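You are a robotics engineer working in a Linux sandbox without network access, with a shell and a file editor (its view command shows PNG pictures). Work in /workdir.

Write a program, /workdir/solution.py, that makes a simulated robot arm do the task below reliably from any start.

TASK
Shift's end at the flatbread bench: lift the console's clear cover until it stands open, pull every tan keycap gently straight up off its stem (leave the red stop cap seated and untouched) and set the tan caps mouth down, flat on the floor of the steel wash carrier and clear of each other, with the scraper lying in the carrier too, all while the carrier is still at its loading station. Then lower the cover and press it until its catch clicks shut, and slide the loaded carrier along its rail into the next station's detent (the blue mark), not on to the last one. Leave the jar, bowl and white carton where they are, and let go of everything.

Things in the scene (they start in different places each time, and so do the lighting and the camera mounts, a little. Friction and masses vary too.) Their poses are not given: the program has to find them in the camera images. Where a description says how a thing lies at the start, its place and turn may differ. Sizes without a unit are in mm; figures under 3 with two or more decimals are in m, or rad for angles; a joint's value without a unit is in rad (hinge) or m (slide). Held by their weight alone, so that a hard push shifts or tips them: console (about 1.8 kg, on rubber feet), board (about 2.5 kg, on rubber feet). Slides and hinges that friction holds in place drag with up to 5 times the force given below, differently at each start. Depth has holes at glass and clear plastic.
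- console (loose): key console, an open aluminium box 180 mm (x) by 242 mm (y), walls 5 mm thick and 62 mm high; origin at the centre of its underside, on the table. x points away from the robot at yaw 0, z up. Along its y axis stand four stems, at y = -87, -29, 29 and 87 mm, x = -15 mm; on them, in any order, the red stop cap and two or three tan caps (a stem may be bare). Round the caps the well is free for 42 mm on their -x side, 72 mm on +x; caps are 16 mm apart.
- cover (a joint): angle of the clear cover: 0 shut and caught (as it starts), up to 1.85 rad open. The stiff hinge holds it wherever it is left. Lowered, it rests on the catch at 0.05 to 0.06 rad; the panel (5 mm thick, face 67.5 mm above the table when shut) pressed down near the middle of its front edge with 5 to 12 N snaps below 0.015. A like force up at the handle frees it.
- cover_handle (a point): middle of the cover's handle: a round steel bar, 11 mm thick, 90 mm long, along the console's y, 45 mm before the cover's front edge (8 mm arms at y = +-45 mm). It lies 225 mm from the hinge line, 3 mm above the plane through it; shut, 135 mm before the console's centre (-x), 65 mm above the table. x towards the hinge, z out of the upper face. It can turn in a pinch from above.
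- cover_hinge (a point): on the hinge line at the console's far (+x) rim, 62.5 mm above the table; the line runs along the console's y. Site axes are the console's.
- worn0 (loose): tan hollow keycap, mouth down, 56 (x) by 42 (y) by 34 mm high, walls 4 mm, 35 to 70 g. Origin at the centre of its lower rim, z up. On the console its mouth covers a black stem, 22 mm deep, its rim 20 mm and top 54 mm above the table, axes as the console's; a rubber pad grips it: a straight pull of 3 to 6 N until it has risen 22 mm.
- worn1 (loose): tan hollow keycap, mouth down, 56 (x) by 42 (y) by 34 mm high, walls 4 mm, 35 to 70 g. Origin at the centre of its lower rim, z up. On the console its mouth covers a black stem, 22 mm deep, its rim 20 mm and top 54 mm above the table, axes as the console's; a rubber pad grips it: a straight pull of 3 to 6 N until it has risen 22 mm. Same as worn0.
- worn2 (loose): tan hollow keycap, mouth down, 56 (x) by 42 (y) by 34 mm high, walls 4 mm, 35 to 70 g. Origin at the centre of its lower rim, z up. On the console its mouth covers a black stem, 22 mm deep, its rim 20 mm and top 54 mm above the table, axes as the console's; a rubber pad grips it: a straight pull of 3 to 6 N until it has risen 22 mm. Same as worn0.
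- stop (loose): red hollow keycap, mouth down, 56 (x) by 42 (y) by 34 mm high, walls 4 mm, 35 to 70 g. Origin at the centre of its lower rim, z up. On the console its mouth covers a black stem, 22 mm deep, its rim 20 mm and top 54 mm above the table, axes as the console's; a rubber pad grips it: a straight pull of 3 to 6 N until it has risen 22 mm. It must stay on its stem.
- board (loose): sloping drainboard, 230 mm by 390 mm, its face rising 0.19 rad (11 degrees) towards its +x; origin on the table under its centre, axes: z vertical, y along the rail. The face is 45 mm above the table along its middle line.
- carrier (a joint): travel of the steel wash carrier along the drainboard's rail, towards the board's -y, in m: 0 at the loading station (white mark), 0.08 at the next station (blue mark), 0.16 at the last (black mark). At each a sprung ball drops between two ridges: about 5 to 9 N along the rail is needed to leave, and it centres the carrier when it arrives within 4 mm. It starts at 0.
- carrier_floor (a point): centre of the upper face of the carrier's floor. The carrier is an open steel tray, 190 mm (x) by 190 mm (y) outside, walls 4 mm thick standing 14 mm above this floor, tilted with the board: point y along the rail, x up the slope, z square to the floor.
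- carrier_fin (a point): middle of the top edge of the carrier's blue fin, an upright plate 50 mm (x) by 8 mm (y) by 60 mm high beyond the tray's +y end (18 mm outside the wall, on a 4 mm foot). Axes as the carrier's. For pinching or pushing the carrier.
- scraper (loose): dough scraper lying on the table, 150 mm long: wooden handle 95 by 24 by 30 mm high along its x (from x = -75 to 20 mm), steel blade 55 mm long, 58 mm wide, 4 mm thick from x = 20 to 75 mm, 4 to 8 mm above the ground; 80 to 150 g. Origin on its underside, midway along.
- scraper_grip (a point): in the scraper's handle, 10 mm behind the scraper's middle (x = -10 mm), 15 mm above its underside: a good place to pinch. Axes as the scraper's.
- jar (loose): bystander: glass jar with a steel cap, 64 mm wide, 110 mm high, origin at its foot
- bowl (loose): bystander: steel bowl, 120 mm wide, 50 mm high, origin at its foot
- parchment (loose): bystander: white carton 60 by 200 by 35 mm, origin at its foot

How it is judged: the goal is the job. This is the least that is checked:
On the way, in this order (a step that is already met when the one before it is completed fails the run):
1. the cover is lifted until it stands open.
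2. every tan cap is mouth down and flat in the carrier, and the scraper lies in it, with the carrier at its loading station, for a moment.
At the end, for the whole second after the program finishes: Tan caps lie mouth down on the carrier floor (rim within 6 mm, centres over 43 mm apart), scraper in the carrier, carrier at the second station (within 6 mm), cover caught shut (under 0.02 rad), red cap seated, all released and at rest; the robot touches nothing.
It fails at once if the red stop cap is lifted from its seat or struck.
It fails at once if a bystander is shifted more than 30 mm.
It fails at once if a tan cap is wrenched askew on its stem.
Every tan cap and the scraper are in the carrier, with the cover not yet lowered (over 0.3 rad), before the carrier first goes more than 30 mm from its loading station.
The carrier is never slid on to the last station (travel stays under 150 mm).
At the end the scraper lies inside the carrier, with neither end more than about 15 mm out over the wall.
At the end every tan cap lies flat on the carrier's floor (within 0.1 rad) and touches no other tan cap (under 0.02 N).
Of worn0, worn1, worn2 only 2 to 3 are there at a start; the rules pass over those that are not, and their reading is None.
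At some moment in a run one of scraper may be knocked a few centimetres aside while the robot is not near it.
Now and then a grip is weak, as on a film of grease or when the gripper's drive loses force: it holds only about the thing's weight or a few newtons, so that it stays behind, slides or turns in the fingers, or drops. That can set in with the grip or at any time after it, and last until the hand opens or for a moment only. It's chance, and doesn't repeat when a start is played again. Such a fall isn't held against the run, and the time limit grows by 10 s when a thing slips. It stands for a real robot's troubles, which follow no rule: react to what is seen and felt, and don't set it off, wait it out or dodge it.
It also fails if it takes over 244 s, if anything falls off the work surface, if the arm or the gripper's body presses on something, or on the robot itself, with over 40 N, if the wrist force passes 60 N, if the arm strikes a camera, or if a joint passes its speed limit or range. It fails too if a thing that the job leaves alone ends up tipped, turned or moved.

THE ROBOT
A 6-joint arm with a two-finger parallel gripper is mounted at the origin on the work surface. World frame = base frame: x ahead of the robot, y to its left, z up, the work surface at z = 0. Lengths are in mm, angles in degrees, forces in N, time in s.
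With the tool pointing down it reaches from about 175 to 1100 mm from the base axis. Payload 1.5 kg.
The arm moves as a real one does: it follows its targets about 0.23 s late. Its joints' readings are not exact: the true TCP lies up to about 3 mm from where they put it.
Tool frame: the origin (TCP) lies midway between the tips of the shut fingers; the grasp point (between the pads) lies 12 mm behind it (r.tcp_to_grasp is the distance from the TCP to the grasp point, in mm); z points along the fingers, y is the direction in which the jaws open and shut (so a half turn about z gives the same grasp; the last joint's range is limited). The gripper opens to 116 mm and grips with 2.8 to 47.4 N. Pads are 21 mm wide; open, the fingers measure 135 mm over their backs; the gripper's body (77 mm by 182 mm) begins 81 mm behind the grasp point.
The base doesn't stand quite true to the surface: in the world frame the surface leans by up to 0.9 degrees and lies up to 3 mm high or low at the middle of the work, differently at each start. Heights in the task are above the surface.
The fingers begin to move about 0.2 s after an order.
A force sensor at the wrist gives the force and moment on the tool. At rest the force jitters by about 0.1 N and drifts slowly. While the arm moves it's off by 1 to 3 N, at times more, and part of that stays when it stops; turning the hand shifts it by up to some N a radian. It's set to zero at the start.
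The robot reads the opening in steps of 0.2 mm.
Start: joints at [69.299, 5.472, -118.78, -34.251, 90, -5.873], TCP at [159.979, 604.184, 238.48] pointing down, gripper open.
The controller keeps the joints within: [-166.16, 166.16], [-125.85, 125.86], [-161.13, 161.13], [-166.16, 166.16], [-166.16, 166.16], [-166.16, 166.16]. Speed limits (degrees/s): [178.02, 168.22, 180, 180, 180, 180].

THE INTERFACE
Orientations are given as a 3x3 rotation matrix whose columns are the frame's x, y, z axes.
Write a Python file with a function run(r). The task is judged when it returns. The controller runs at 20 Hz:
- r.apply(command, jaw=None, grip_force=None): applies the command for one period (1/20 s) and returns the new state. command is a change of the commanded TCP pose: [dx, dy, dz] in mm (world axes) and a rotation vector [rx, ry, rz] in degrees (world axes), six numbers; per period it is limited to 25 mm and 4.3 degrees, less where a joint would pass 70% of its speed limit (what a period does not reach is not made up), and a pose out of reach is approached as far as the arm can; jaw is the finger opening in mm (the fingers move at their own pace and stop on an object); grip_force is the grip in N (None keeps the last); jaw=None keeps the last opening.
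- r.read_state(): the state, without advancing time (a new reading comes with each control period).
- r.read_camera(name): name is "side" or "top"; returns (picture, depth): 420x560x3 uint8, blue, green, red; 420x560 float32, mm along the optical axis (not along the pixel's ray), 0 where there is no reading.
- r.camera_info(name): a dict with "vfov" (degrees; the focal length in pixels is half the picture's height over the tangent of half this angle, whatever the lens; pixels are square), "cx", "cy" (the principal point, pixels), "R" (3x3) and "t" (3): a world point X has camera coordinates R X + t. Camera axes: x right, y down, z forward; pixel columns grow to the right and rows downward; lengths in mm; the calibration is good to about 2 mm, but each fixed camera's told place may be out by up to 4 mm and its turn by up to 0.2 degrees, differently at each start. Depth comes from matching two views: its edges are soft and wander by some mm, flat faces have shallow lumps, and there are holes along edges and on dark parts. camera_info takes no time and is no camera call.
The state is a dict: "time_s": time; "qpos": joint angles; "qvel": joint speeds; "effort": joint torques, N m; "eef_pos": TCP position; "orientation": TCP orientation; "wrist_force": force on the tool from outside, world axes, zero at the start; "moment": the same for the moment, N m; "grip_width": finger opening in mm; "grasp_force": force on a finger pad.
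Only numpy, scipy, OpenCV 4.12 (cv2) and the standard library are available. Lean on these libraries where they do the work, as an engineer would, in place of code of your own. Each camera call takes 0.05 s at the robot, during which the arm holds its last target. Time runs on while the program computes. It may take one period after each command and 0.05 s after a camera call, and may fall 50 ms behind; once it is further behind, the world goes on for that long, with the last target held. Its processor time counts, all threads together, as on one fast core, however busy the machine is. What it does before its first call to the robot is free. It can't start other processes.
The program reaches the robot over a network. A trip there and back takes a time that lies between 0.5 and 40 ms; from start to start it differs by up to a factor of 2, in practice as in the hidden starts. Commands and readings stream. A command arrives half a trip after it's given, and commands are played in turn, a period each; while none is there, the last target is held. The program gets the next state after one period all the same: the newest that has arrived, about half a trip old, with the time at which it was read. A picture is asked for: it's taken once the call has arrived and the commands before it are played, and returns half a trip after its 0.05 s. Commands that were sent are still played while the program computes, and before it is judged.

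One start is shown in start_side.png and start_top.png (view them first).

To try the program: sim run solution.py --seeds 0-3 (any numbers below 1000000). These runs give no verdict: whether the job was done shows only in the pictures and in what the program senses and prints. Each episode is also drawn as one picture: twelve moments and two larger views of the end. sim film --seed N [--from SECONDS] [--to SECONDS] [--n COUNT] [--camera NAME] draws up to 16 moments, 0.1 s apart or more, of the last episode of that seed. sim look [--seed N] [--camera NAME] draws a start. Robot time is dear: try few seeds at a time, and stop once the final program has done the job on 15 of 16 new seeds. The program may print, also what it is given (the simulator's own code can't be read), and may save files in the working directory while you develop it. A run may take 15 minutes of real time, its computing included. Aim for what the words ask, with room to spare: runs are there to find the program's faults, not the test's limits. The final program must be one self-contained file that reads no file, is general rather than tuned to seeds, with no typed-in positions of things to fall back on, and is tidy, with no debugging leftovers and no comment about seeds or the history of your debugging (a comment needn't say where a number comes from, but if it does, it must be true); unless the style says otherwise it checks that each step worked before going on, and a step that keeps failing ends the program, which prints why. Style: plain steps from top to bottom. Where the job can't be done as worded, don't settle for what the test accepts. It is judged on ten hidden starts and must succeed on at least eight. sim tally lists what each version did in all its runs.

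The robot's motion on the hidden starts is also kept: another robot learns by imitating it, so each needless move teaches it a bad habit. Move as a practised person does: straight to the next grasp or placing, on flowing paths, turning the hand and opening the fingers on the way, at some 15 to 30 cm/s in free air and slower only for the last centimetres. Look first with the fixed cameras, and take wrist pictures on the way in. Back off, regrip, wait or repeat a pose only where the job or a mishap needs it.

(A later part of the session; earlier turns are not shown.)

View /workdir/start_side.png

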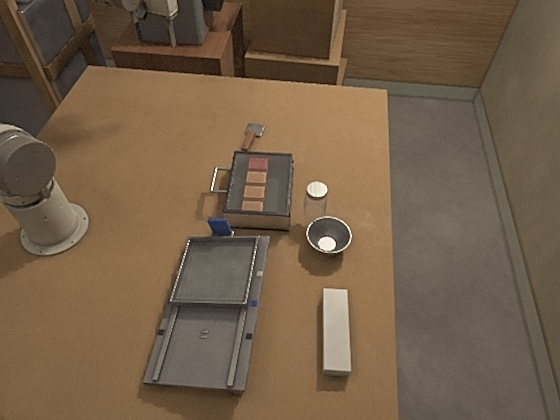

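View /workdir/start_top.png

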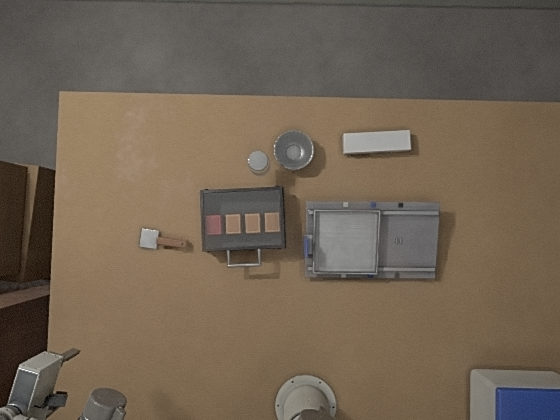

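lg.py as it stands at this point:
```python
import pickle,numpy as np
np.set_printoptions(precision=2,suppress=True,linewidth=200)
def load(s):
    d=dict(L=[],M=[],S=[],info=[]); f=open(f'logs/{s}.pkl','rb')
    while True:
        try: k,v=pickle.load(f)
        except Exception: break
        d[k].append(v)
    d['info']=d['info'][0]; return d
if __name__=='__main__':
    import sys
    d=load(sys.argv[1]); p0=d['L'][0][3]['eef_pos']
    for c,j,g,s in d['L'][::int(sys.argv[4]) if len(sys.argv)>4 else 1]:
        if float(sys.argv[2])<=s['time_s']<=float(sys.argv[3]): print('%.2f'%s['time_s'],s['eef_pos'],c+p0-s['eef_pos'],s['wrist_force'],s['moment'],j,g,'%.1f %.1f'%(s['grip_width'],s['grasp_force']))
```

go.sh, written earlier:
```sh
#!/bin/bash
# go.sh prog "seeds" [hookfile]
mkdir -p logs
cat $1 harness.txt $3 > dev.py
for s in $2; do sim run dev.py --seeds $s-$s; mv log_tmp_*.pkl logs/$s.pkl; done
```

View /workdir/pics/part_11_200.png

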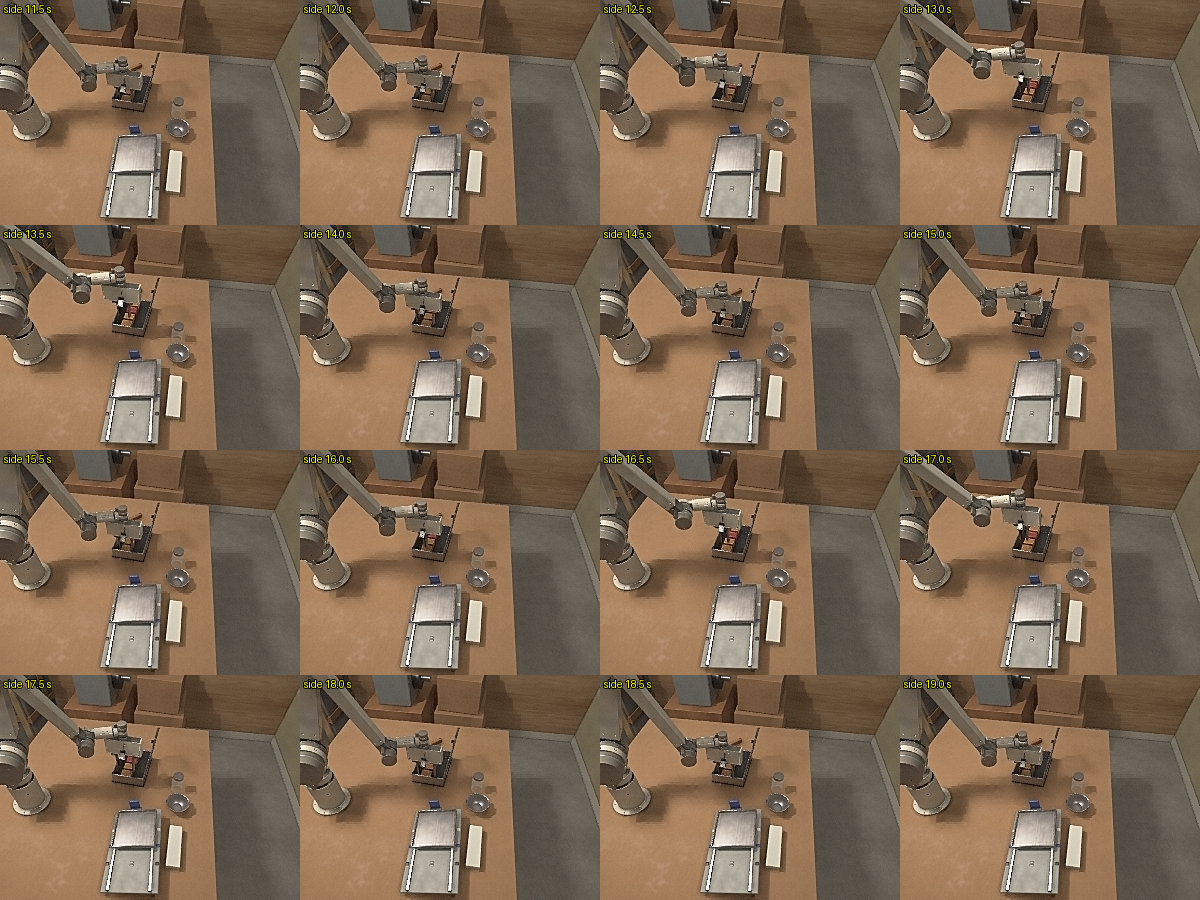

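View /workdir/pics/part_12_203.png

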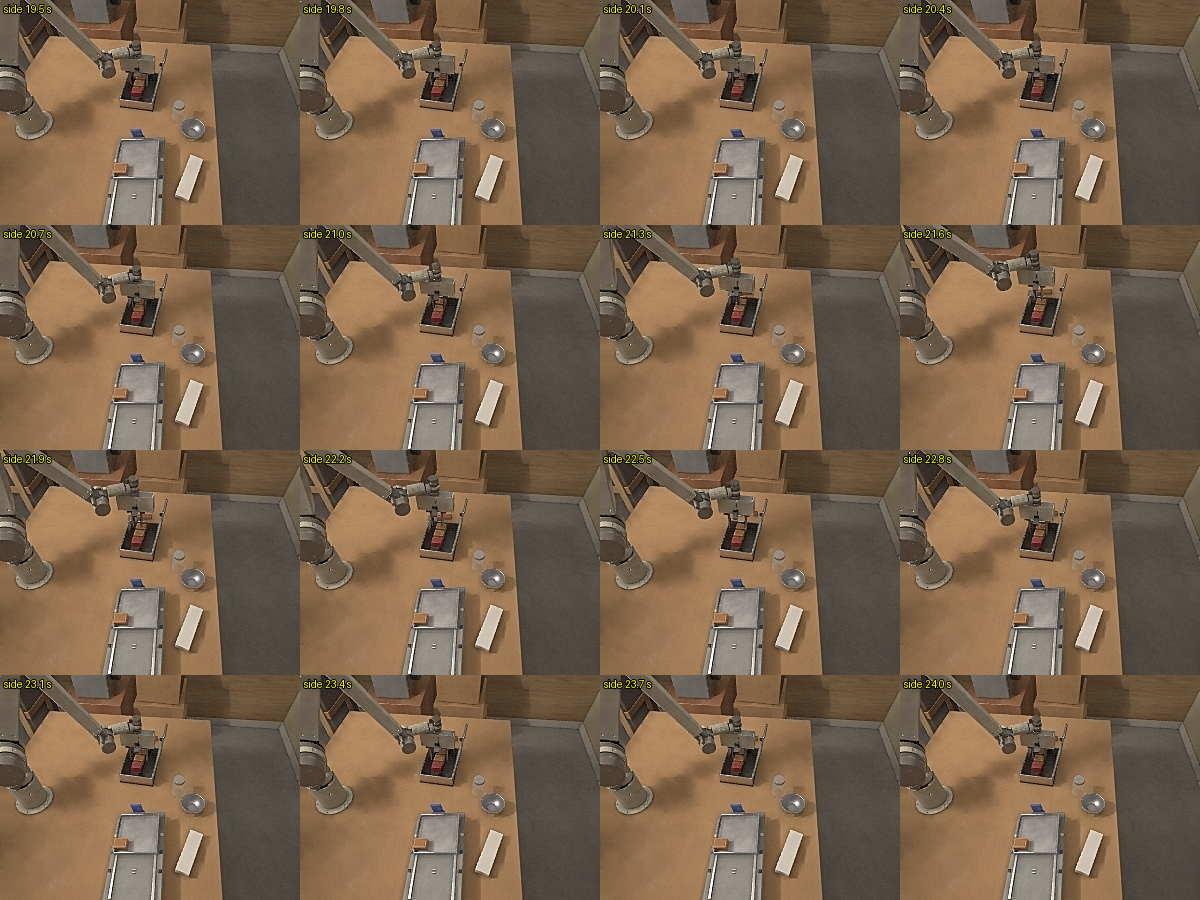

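```bash
cd /workdir && ./go.sh solution.py "200" spy2.txt; cat > o7.py <<'E'
from lg import *
import sys
for sd in sys.argv[1:]:
    L=load(sd)['L']
    for i in range(1,len(L)):
        if L[i][2]==14 and L[i-1][2]==3:
            s0=L[i][3]; seg=[l[3] for l in L[i:i+22]]
            print(sd,'%.1f'%s0['time_s'],'lat',s0['wrist_force'][:2],'w_end %.0f'%seg[-1]['grip_width'])
            print('    ',' '.join('%.0f:%.1f'%(s['eef_pos'][2]-s0['eef_pos'][2],s['wrist_force'][2]) for s in seg[7:]))
E
python3 o7.py 200 9 11 101 103 104 6 7
```

```text
seed 200: ran (59.73 s, 0.12 s of it while the program computed)
  peaks (forces smoothed over 0.04 s; joint_speed as a share of its limit): {'wrist_N': 22.77, 'joint_speed': 0.3}
  printed:
    0.0 find_scraper (array([-53., 232.,  15.]), array([-0.71, -0.71,  0.  ]))
    7.8 measure_cover 1.757
    15.8 set_down (np.True_, np.float64(0.6))
    18.9 load_in_order ['[-65 -57  18] tilt0.00 yaw1']
    24.1 set_down (np.True_, np.float64(0.5))
    27.5 load_in_order ['[-65 -57  18] tilt0.00 yaw-0', '[-65  -1  18] tilt0.00 yaw1']
    32.6 set_down (np.True_, np.float64(3.8))
    32.6 find_scraper (array([-41., 237.,  15.]), array([-0.72, -0.69,  0.  ]))
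    34.9 find_scraper (array([-41., 238.,  15.]), array([-0.72, -0.69,  0.  ]))
    36.5 load_in_order ['[-64 -57  18] tilt0.00 yaw-0', '[-64   0  17] tilt0.00 yaw2', '[-64  60  18] tilt0.00 yaw-0']
    42.4 set_down (np.True_, np.float64(1.5))
    45.2 load_in_order ['[-65 -58  18] tilt0.00 yaw1', '[-65  -1  17] tilt0.00 yaw-1', '[-63  59  18] tilt0.00 yaw0', '[ 6 31 14] tilt0.00 yaw-89']
    51.7 measure_cover 0.002
    51.7 carrier_end -17.9
    54.5 load_in_order ['[-65 -57  18] tilt0.00 yaw1', '[-66  -1  18] tilt0.00 yaw2', '[-65  58  18] tilt0.00 yaw0', '[ 6 34 14] tilt0.00 yaw-89']
    54.5 load_in_order ['[-65 -57  18] tilt0.00 yaw1', '[-66  -1  18] tilt0.00 yaw2', '[-65  58  18] tilt0.00 yaw0', '[ 6 34 14] tilt0.00 yaw-89']
    58.3 carrier_end -96.0
    Done.
seed 200 drawn, picture: /workdir/pics/film_51_200.png
1 run
200 11.5 lat [-3.03  0.49] w_end 56
     0:-0.7 1:-2.7 2:-3.1 4:-3.1 6:-4.0 8:-3.7 10:-0.9 13:-0.8 15:-0.2 17:-1.0 19:-1.2 22:-1.4 26:-0.7 31:-0.8 38:-1.0
200 19.8 lat [ 0.16 -0.37] w_end 56
     -0:0.5 0:-2.3 1:-2.9 3:-3.0 5:-3.0 8:-2.0 10:0.6 13:-0.6 15:-0.9 17:-0.4 19:-0.9 22:-1.3 26:-1.2 31:-1.5 38:-0.7
200 28.4 lat [ 3.24 -1.44] w_end 56
     -0:0.4 0:-0.3 1:-0.8 2:-0.7 4:-3.3 7:-3.7 9:-3.1 12:-0.0 14:-0.4 17:-1.0 19:-1.5 22:-1.6 26:-1.7 31:-2.1 38:-2.1
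11 16.8 lat [ 1.02 -0.64] w_end 72
     -0:0.6 0:-2.2 1:-2.8 3:-0.3 5:0.1 7:0.1 9:0.4 12:0.1 14:0.2 16:0.2 18:-0.1 21:-0.2 23:0.2 26:0.9 29:1.2
11 20.7 lat [0.25 0.3 ] w_end 56
     -0:-0.4 0:-2.1 1:-2.6 3:-2.1 5:-2.0 8:-0.6 10:-0.9 12:-0.7 15:0.0 17:-0.8 19:-0.2 22:-0.8 25:-0.8 30:-1.0 37:-0.8
11 30.0 lat [ 0.45 -0.27] w_end 2
     -0:0.3 0:-0.0 1:-0.5 3:0.1 5:-0.3 8:0.3 10:-0.9 12:0.0 14:-0.4 17:-0.4 19:0.1 22:0.2 25:-0.4 30:-1.0 37:-0.4
11 33.5 lat [-0.49 -0.4 ] w_end 56
     -0:2.2 0:-2.5 1:-2.6 3:-2.6 5:-2.9 7:-2.4 10:-2.4 12:-0.8 14:-0.3 17:-0.4 19:0.1 22:0.2 25:-0.4 30:-0.9 37:-0.4
11 41.0 lat [ 0.46 -1.  ] w_end 56
     -0:0.7 0:-1.6 1:-3.2 3:-3.6 5:-2.9 7:-3.2 10:0.4 12:-0.4 14:-0.6 17:-0.6 19:-0.7 22:-1.1 26:-1.3 31:-1.7 37:-2.3
101 11.9 lat [2.83 0.21] w_end 56
     -0:1.6 0:-0.2 1:-2.5 2:-3.3 4:-2.6 7:-3.4 9:0.9 11:-0.2 13:-0.2 15:-0.2 18:-0.6 21:-1.4 24:-0.4 29:-1.4 36:-1.0
101 19.8 lat [1.64 0.6 ] w_end 56
     -0:0.2 0:-2.4 1:-2.6 3:-2.7 5:-2.6 8:-2.5 10:-2.0 12:-1.4 14:-1.8 17:-1.0 19:-1.1 22:-1.2 26:-1.5 31:-1.6 37:-1.6
101 27.7 lat [ 0.93 -0.93] w_end 56
     -0:0.9 0:-1.6 1:-2.6 2:-3.1 5:-3.7 7:-2.5 10:-0.1 12:-0.9 14:-0.7 17:-0.8 19:-1.6 22:-1.8 26:-1.4 31:-2.3 38:-1.5
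103 12.2 lat [ 0.89 -0.31] w_end 56
     -0:1.6 0:-2.2 1:-2.7 2:-2.9 5:-3.3 7:-3.0 10:-1.4 12:-0.0 14:-0.4 16:-0.1 18:-0.9 21:-1.2 24:-0.7 29:-1.2 35:-1.8
103 19.8 lat [-0.82 -0.42] w_end 56
     0:2.3 0:-2.7 1:-2.9 2:-3.3 4:-2.6 7:-3.1 9:-1.7 12:-0.9 14:-1.0 16:-1.1 19:-0.8 21:-1.3 25:-1.1 30:-1.4 36:-1.5
104 13.0 lat [ 3.61 -1.05] w_end 56
     -0:1.0 0:-0.2 1:-3.6 2:-4.2 4:-3.3 7:-3.6 9:0.8 12:0.0 13:-0.6 15:-0.4 18:-0.3 21:-1.5 24:-1.7 29:-2.1 36:-1.3
104 20.9 lat [ 1.43 -0.65] w_end 56
     -0:1.1 0:-0.9 1:-2.6 2:-2.7 4:-3.4 7:-3.6 10:0.7 12:-0.4 14:-0.6 16:-0.1 19:-0.4 21:-0.5 25:-0.7 30:-1.1 37:-1.0
104 28.4 lat [ 2.01 -1.63] w_end 56
     -0:0.9 0:0.3 0:-3.3 2:-3.4 4:-2.8 7:-2.9 9:-1.3 12:0.2 14:-0.2 16:-0.5 19:-0.0 21:-1.1 25:-0.9 30:-0.9 37:-1.6
```

```bash
cd /workdir && sim run solution.py --seeds 204-207
```

```text
seed 204: ran (53.11 s, 0.13 s of it while the program computed)
  peaks (forces smoothed over 0.04 s; joint_speed as a share of its limit): {'wrist_N': 24.66, 'joint_speed': 0.21}
  printed:
    Done.
seed 205: ran (59.6 s, 0.12 s of it while the program computed)
  peaks (forces smoothed over 0.04 s; joint_speed as a share of its limit): {'wrist_N': 25.74, 'joint_speed': 0.35}
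  printed:
    Done.
seed 206: ran (55.89 s, 0.13 s of it while the program computed)
  peaks (forces smoothed over 0.04 s; joint_speed as a share of its limit): {'wrist_N': 29.62, 'joint_speed': 0.34}
  printed:
    The scraper or a cap is not where it should be: putting it right.
    Done.
seed 207: ran (53.01 s, 0.12 s of it while the program computed)
  peaks (forces smoothed over 0.04 s; joint_speed as a share of its limit): {'wrist_N': 23.19, 'joint_speed': 0.23}
  printed:
    Done.
seed 204 drawn, picture: /workdir/pics/film_55_204.png
seed 205 drawn, picture: /workdir/pics/film_55_205.png
seed 206 drawn, picture: /workdir/pics/film_55_206.png
seed 207 drawn, picture: /workdir/pics/film_55_207.png
4 run
```

View /workdir/pics/film_55_204.png

View /workdir/pics/film_55_205.png

View /workdir/pics/film_55_206.png

View /workdir/pics/film_55_207.png

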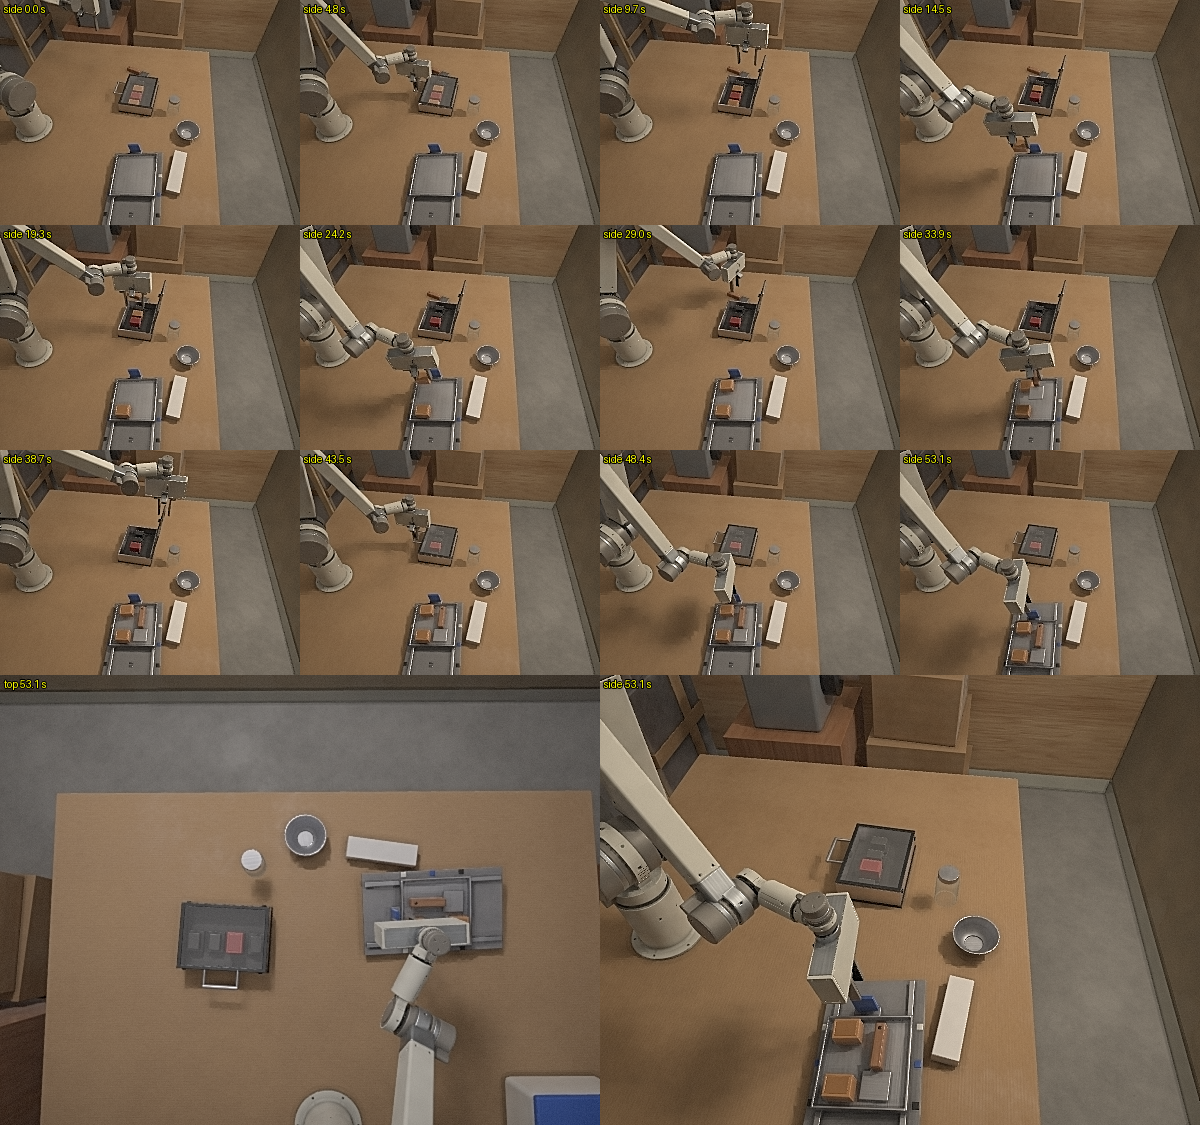

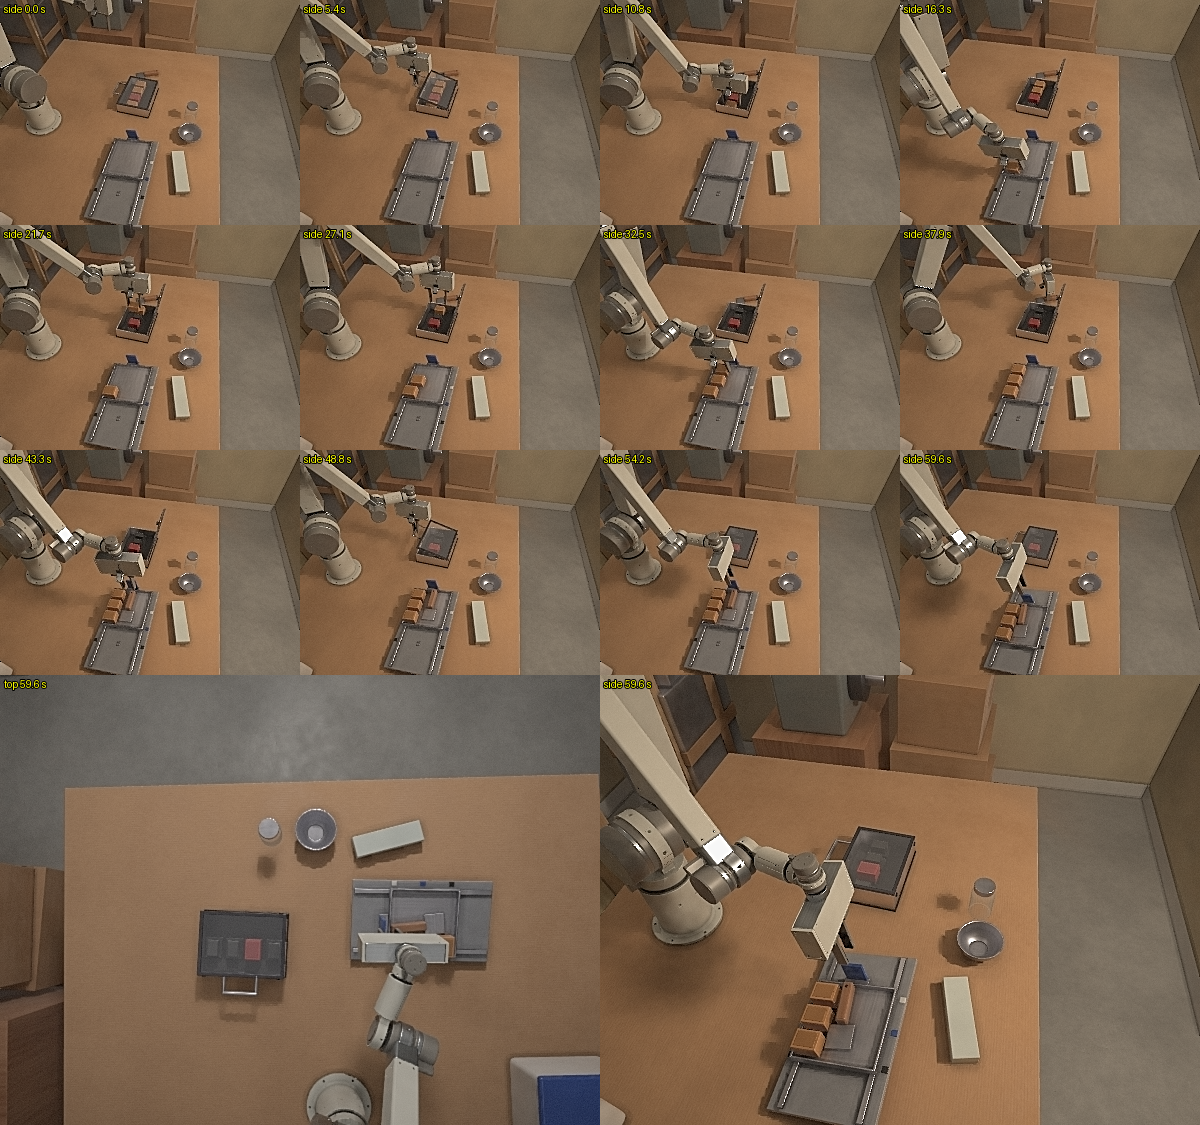

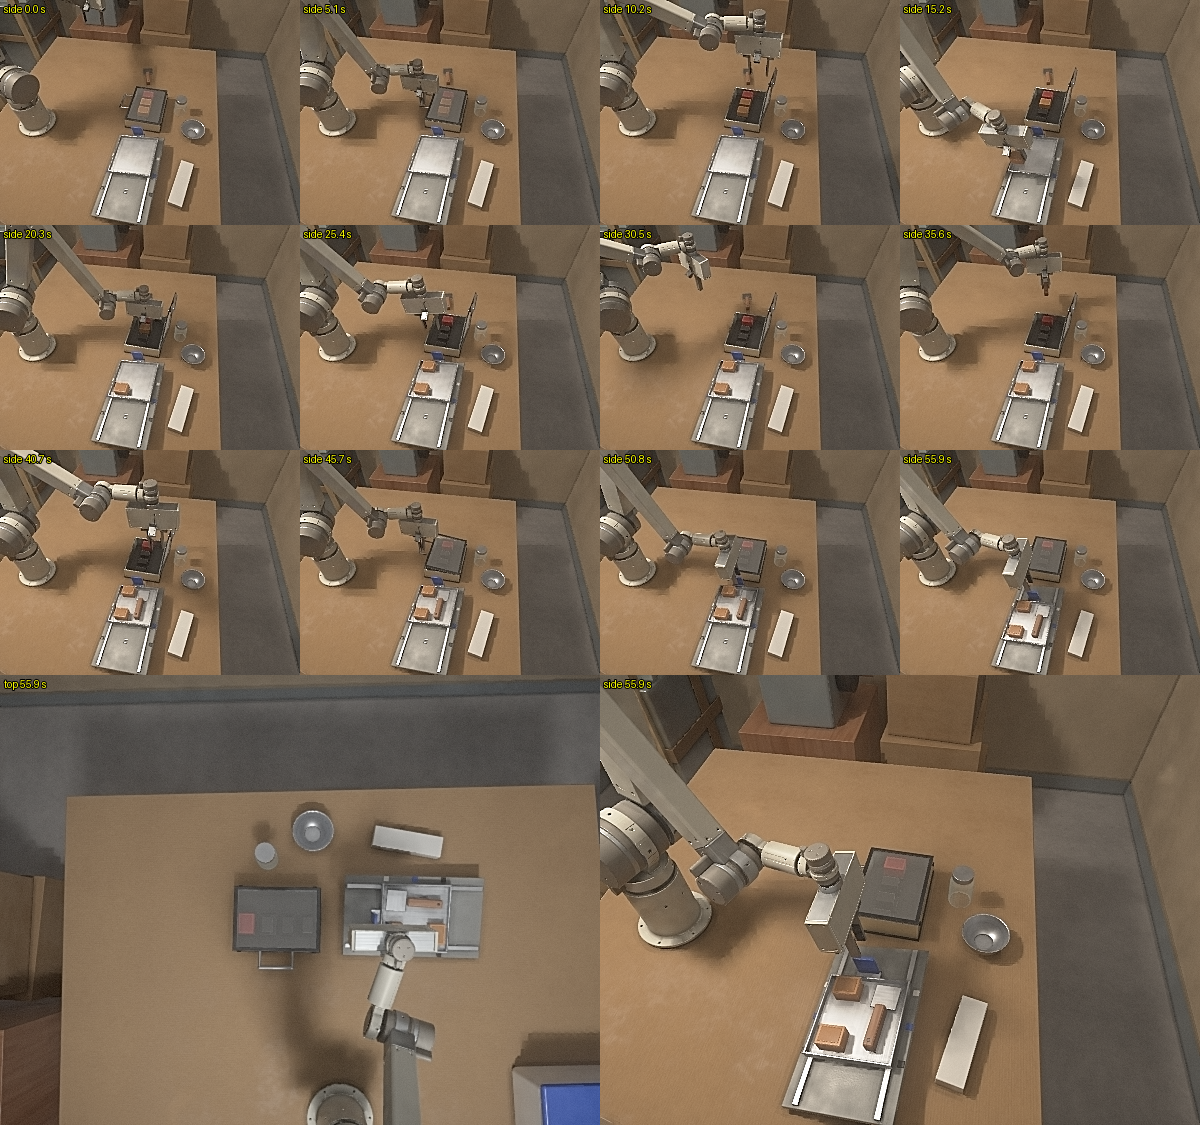

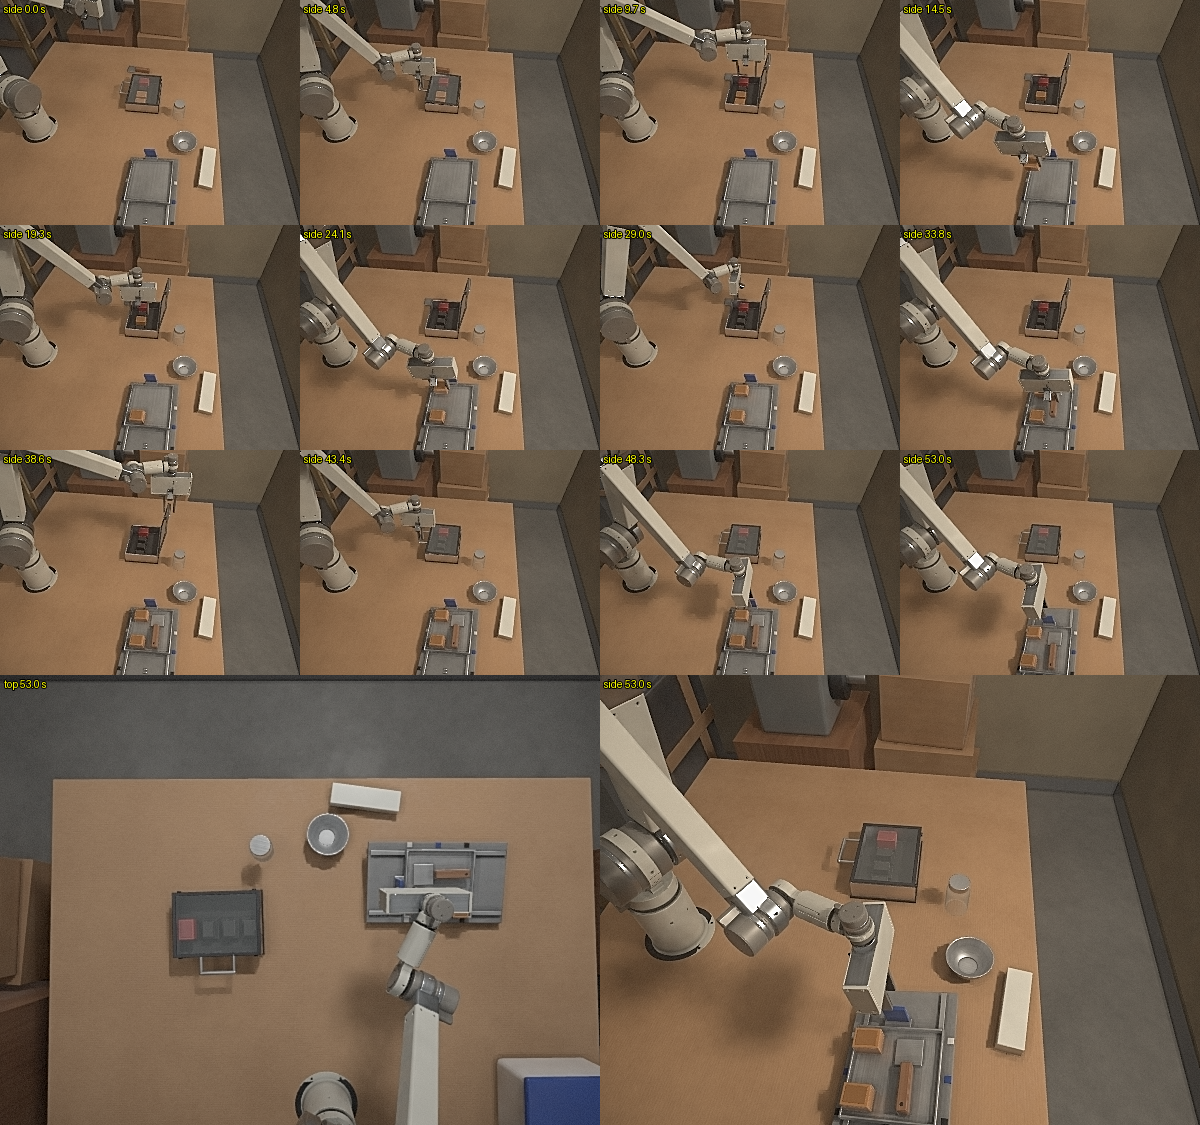

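```bash
cd /workdir && sim film --seed 206 --from 26.5 --to 31 --n 16 --camera side; sim run solution.py --seeds 208-211
```

View /workdir/pics/part_13_206.png

```text
picture: /workdir/pics/part_13_206.png
seed 208: ran (52.46 s, 0.15 s of it while the program computed)
  peaks (forces smoothed over 0.04 s; joint_speed as a share of its limit): {'wrist_N': 14.73, 'joint_speed': 0.26}
  printed:
    The load is out of order: putting it right.
    Stopped: a tan cap and the scraper could not be brought into the carrier.
seed 209: ran (53.35 s, 0.14 s of it while the program computed)
  peaks (forces smoothed over 0.04 s; joint_speed as a share of its limit): {'wrist_N': 30.72, 'joint_speed': 0.22}
  printed:
    Done.
seed 210: ran (52.09 s, 0.14 s of it while the program computed)
  peaks (forces smoothed over 0.04 s; joint_speed as a share of its limit): {'wrist_N': 27.37, 'joint_speed': 0.24}
  printed:
    Done.
seed 211: ran (56.54 s, 0.13 s of it while the program computed)
  peaks (forces smoothed over 0.04 s; joint_speed as a share of its limit): {'wrist_N': 28.21, 'joint_speed': 0.33}
  printed:
    Done.
seed 208 drawn, picture: /workdir/pics/film_59_208.png
seed 209 drawn, picture: /workdir/pics/film_59_209.png
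seed 210 drawn, picture: /workdir/pics/film_59_210.png
seed 211 drawn, picture: /workdir/pics/film_59_211.png
4 run
```

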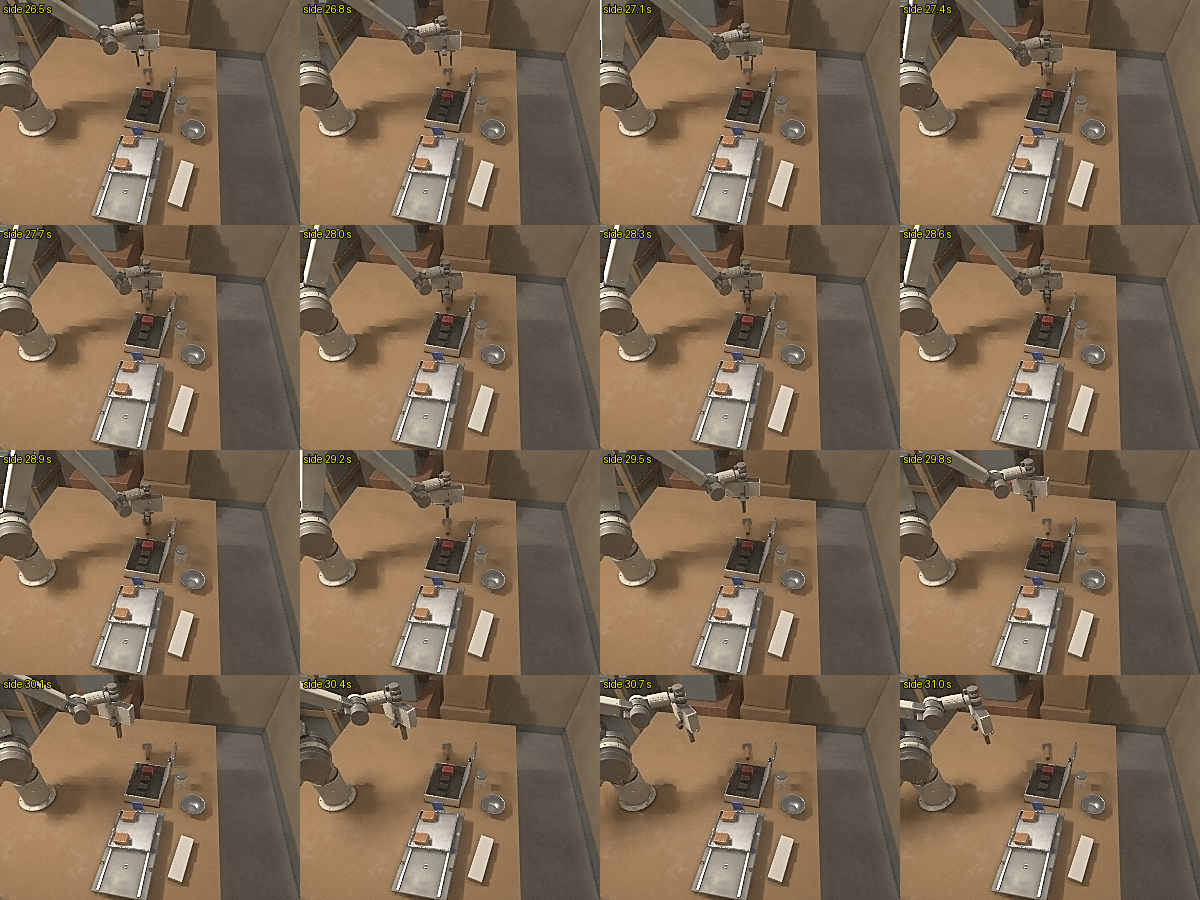

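View /workdir/pics/film_59_208.png

```bash
cd /workdir && sim film --seed 208 --from 37 --to 44.5 --n 16 --camera side
```

View /workdir/pics/part_14_208.png

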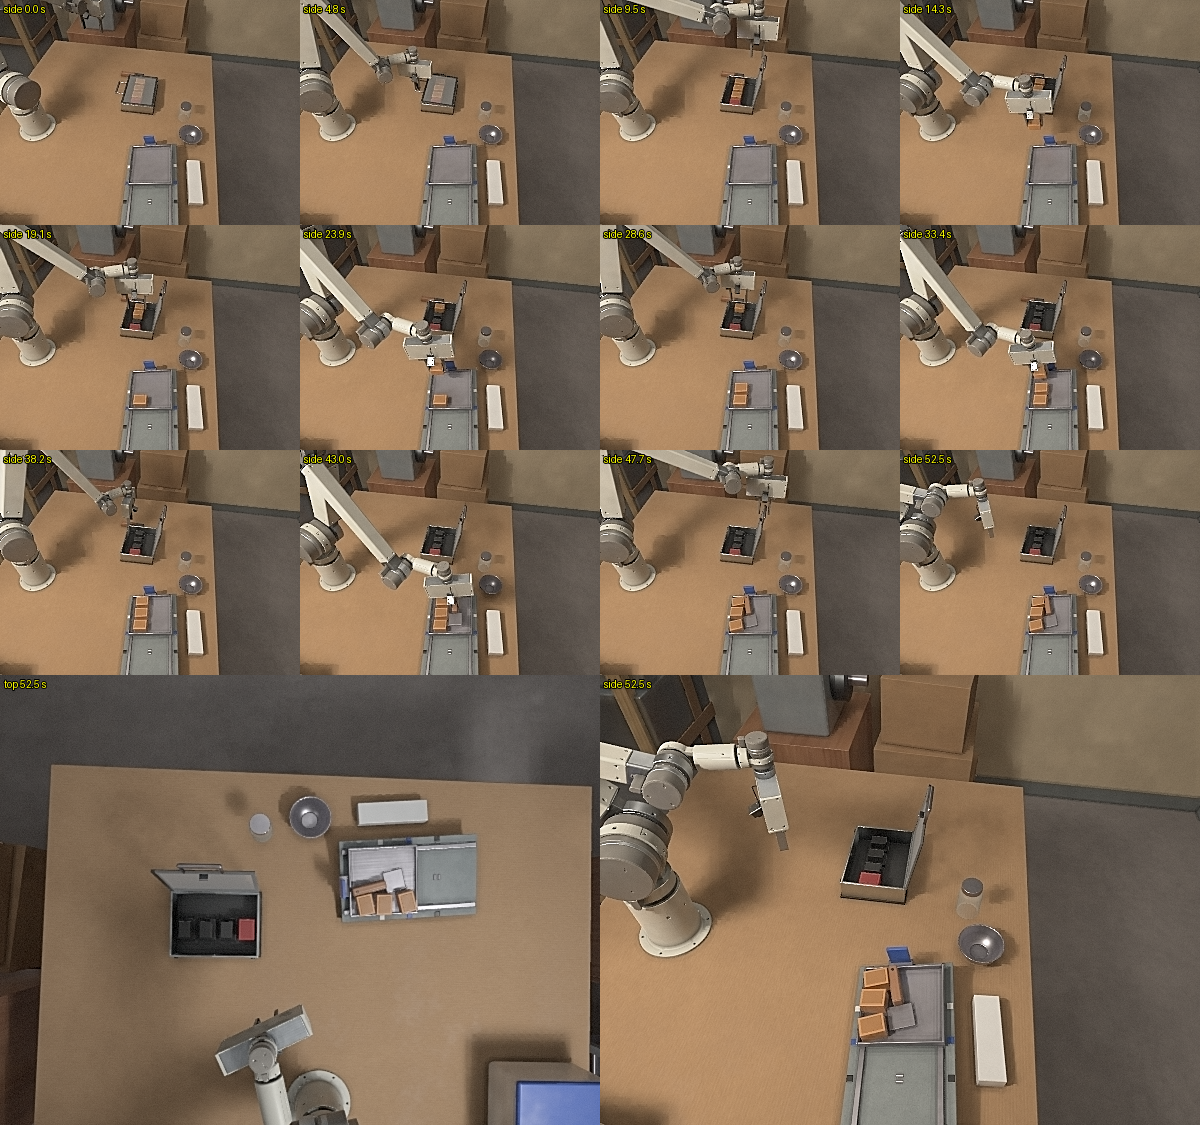

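```text
picture: /workdir/pics/part_14_208.png
```

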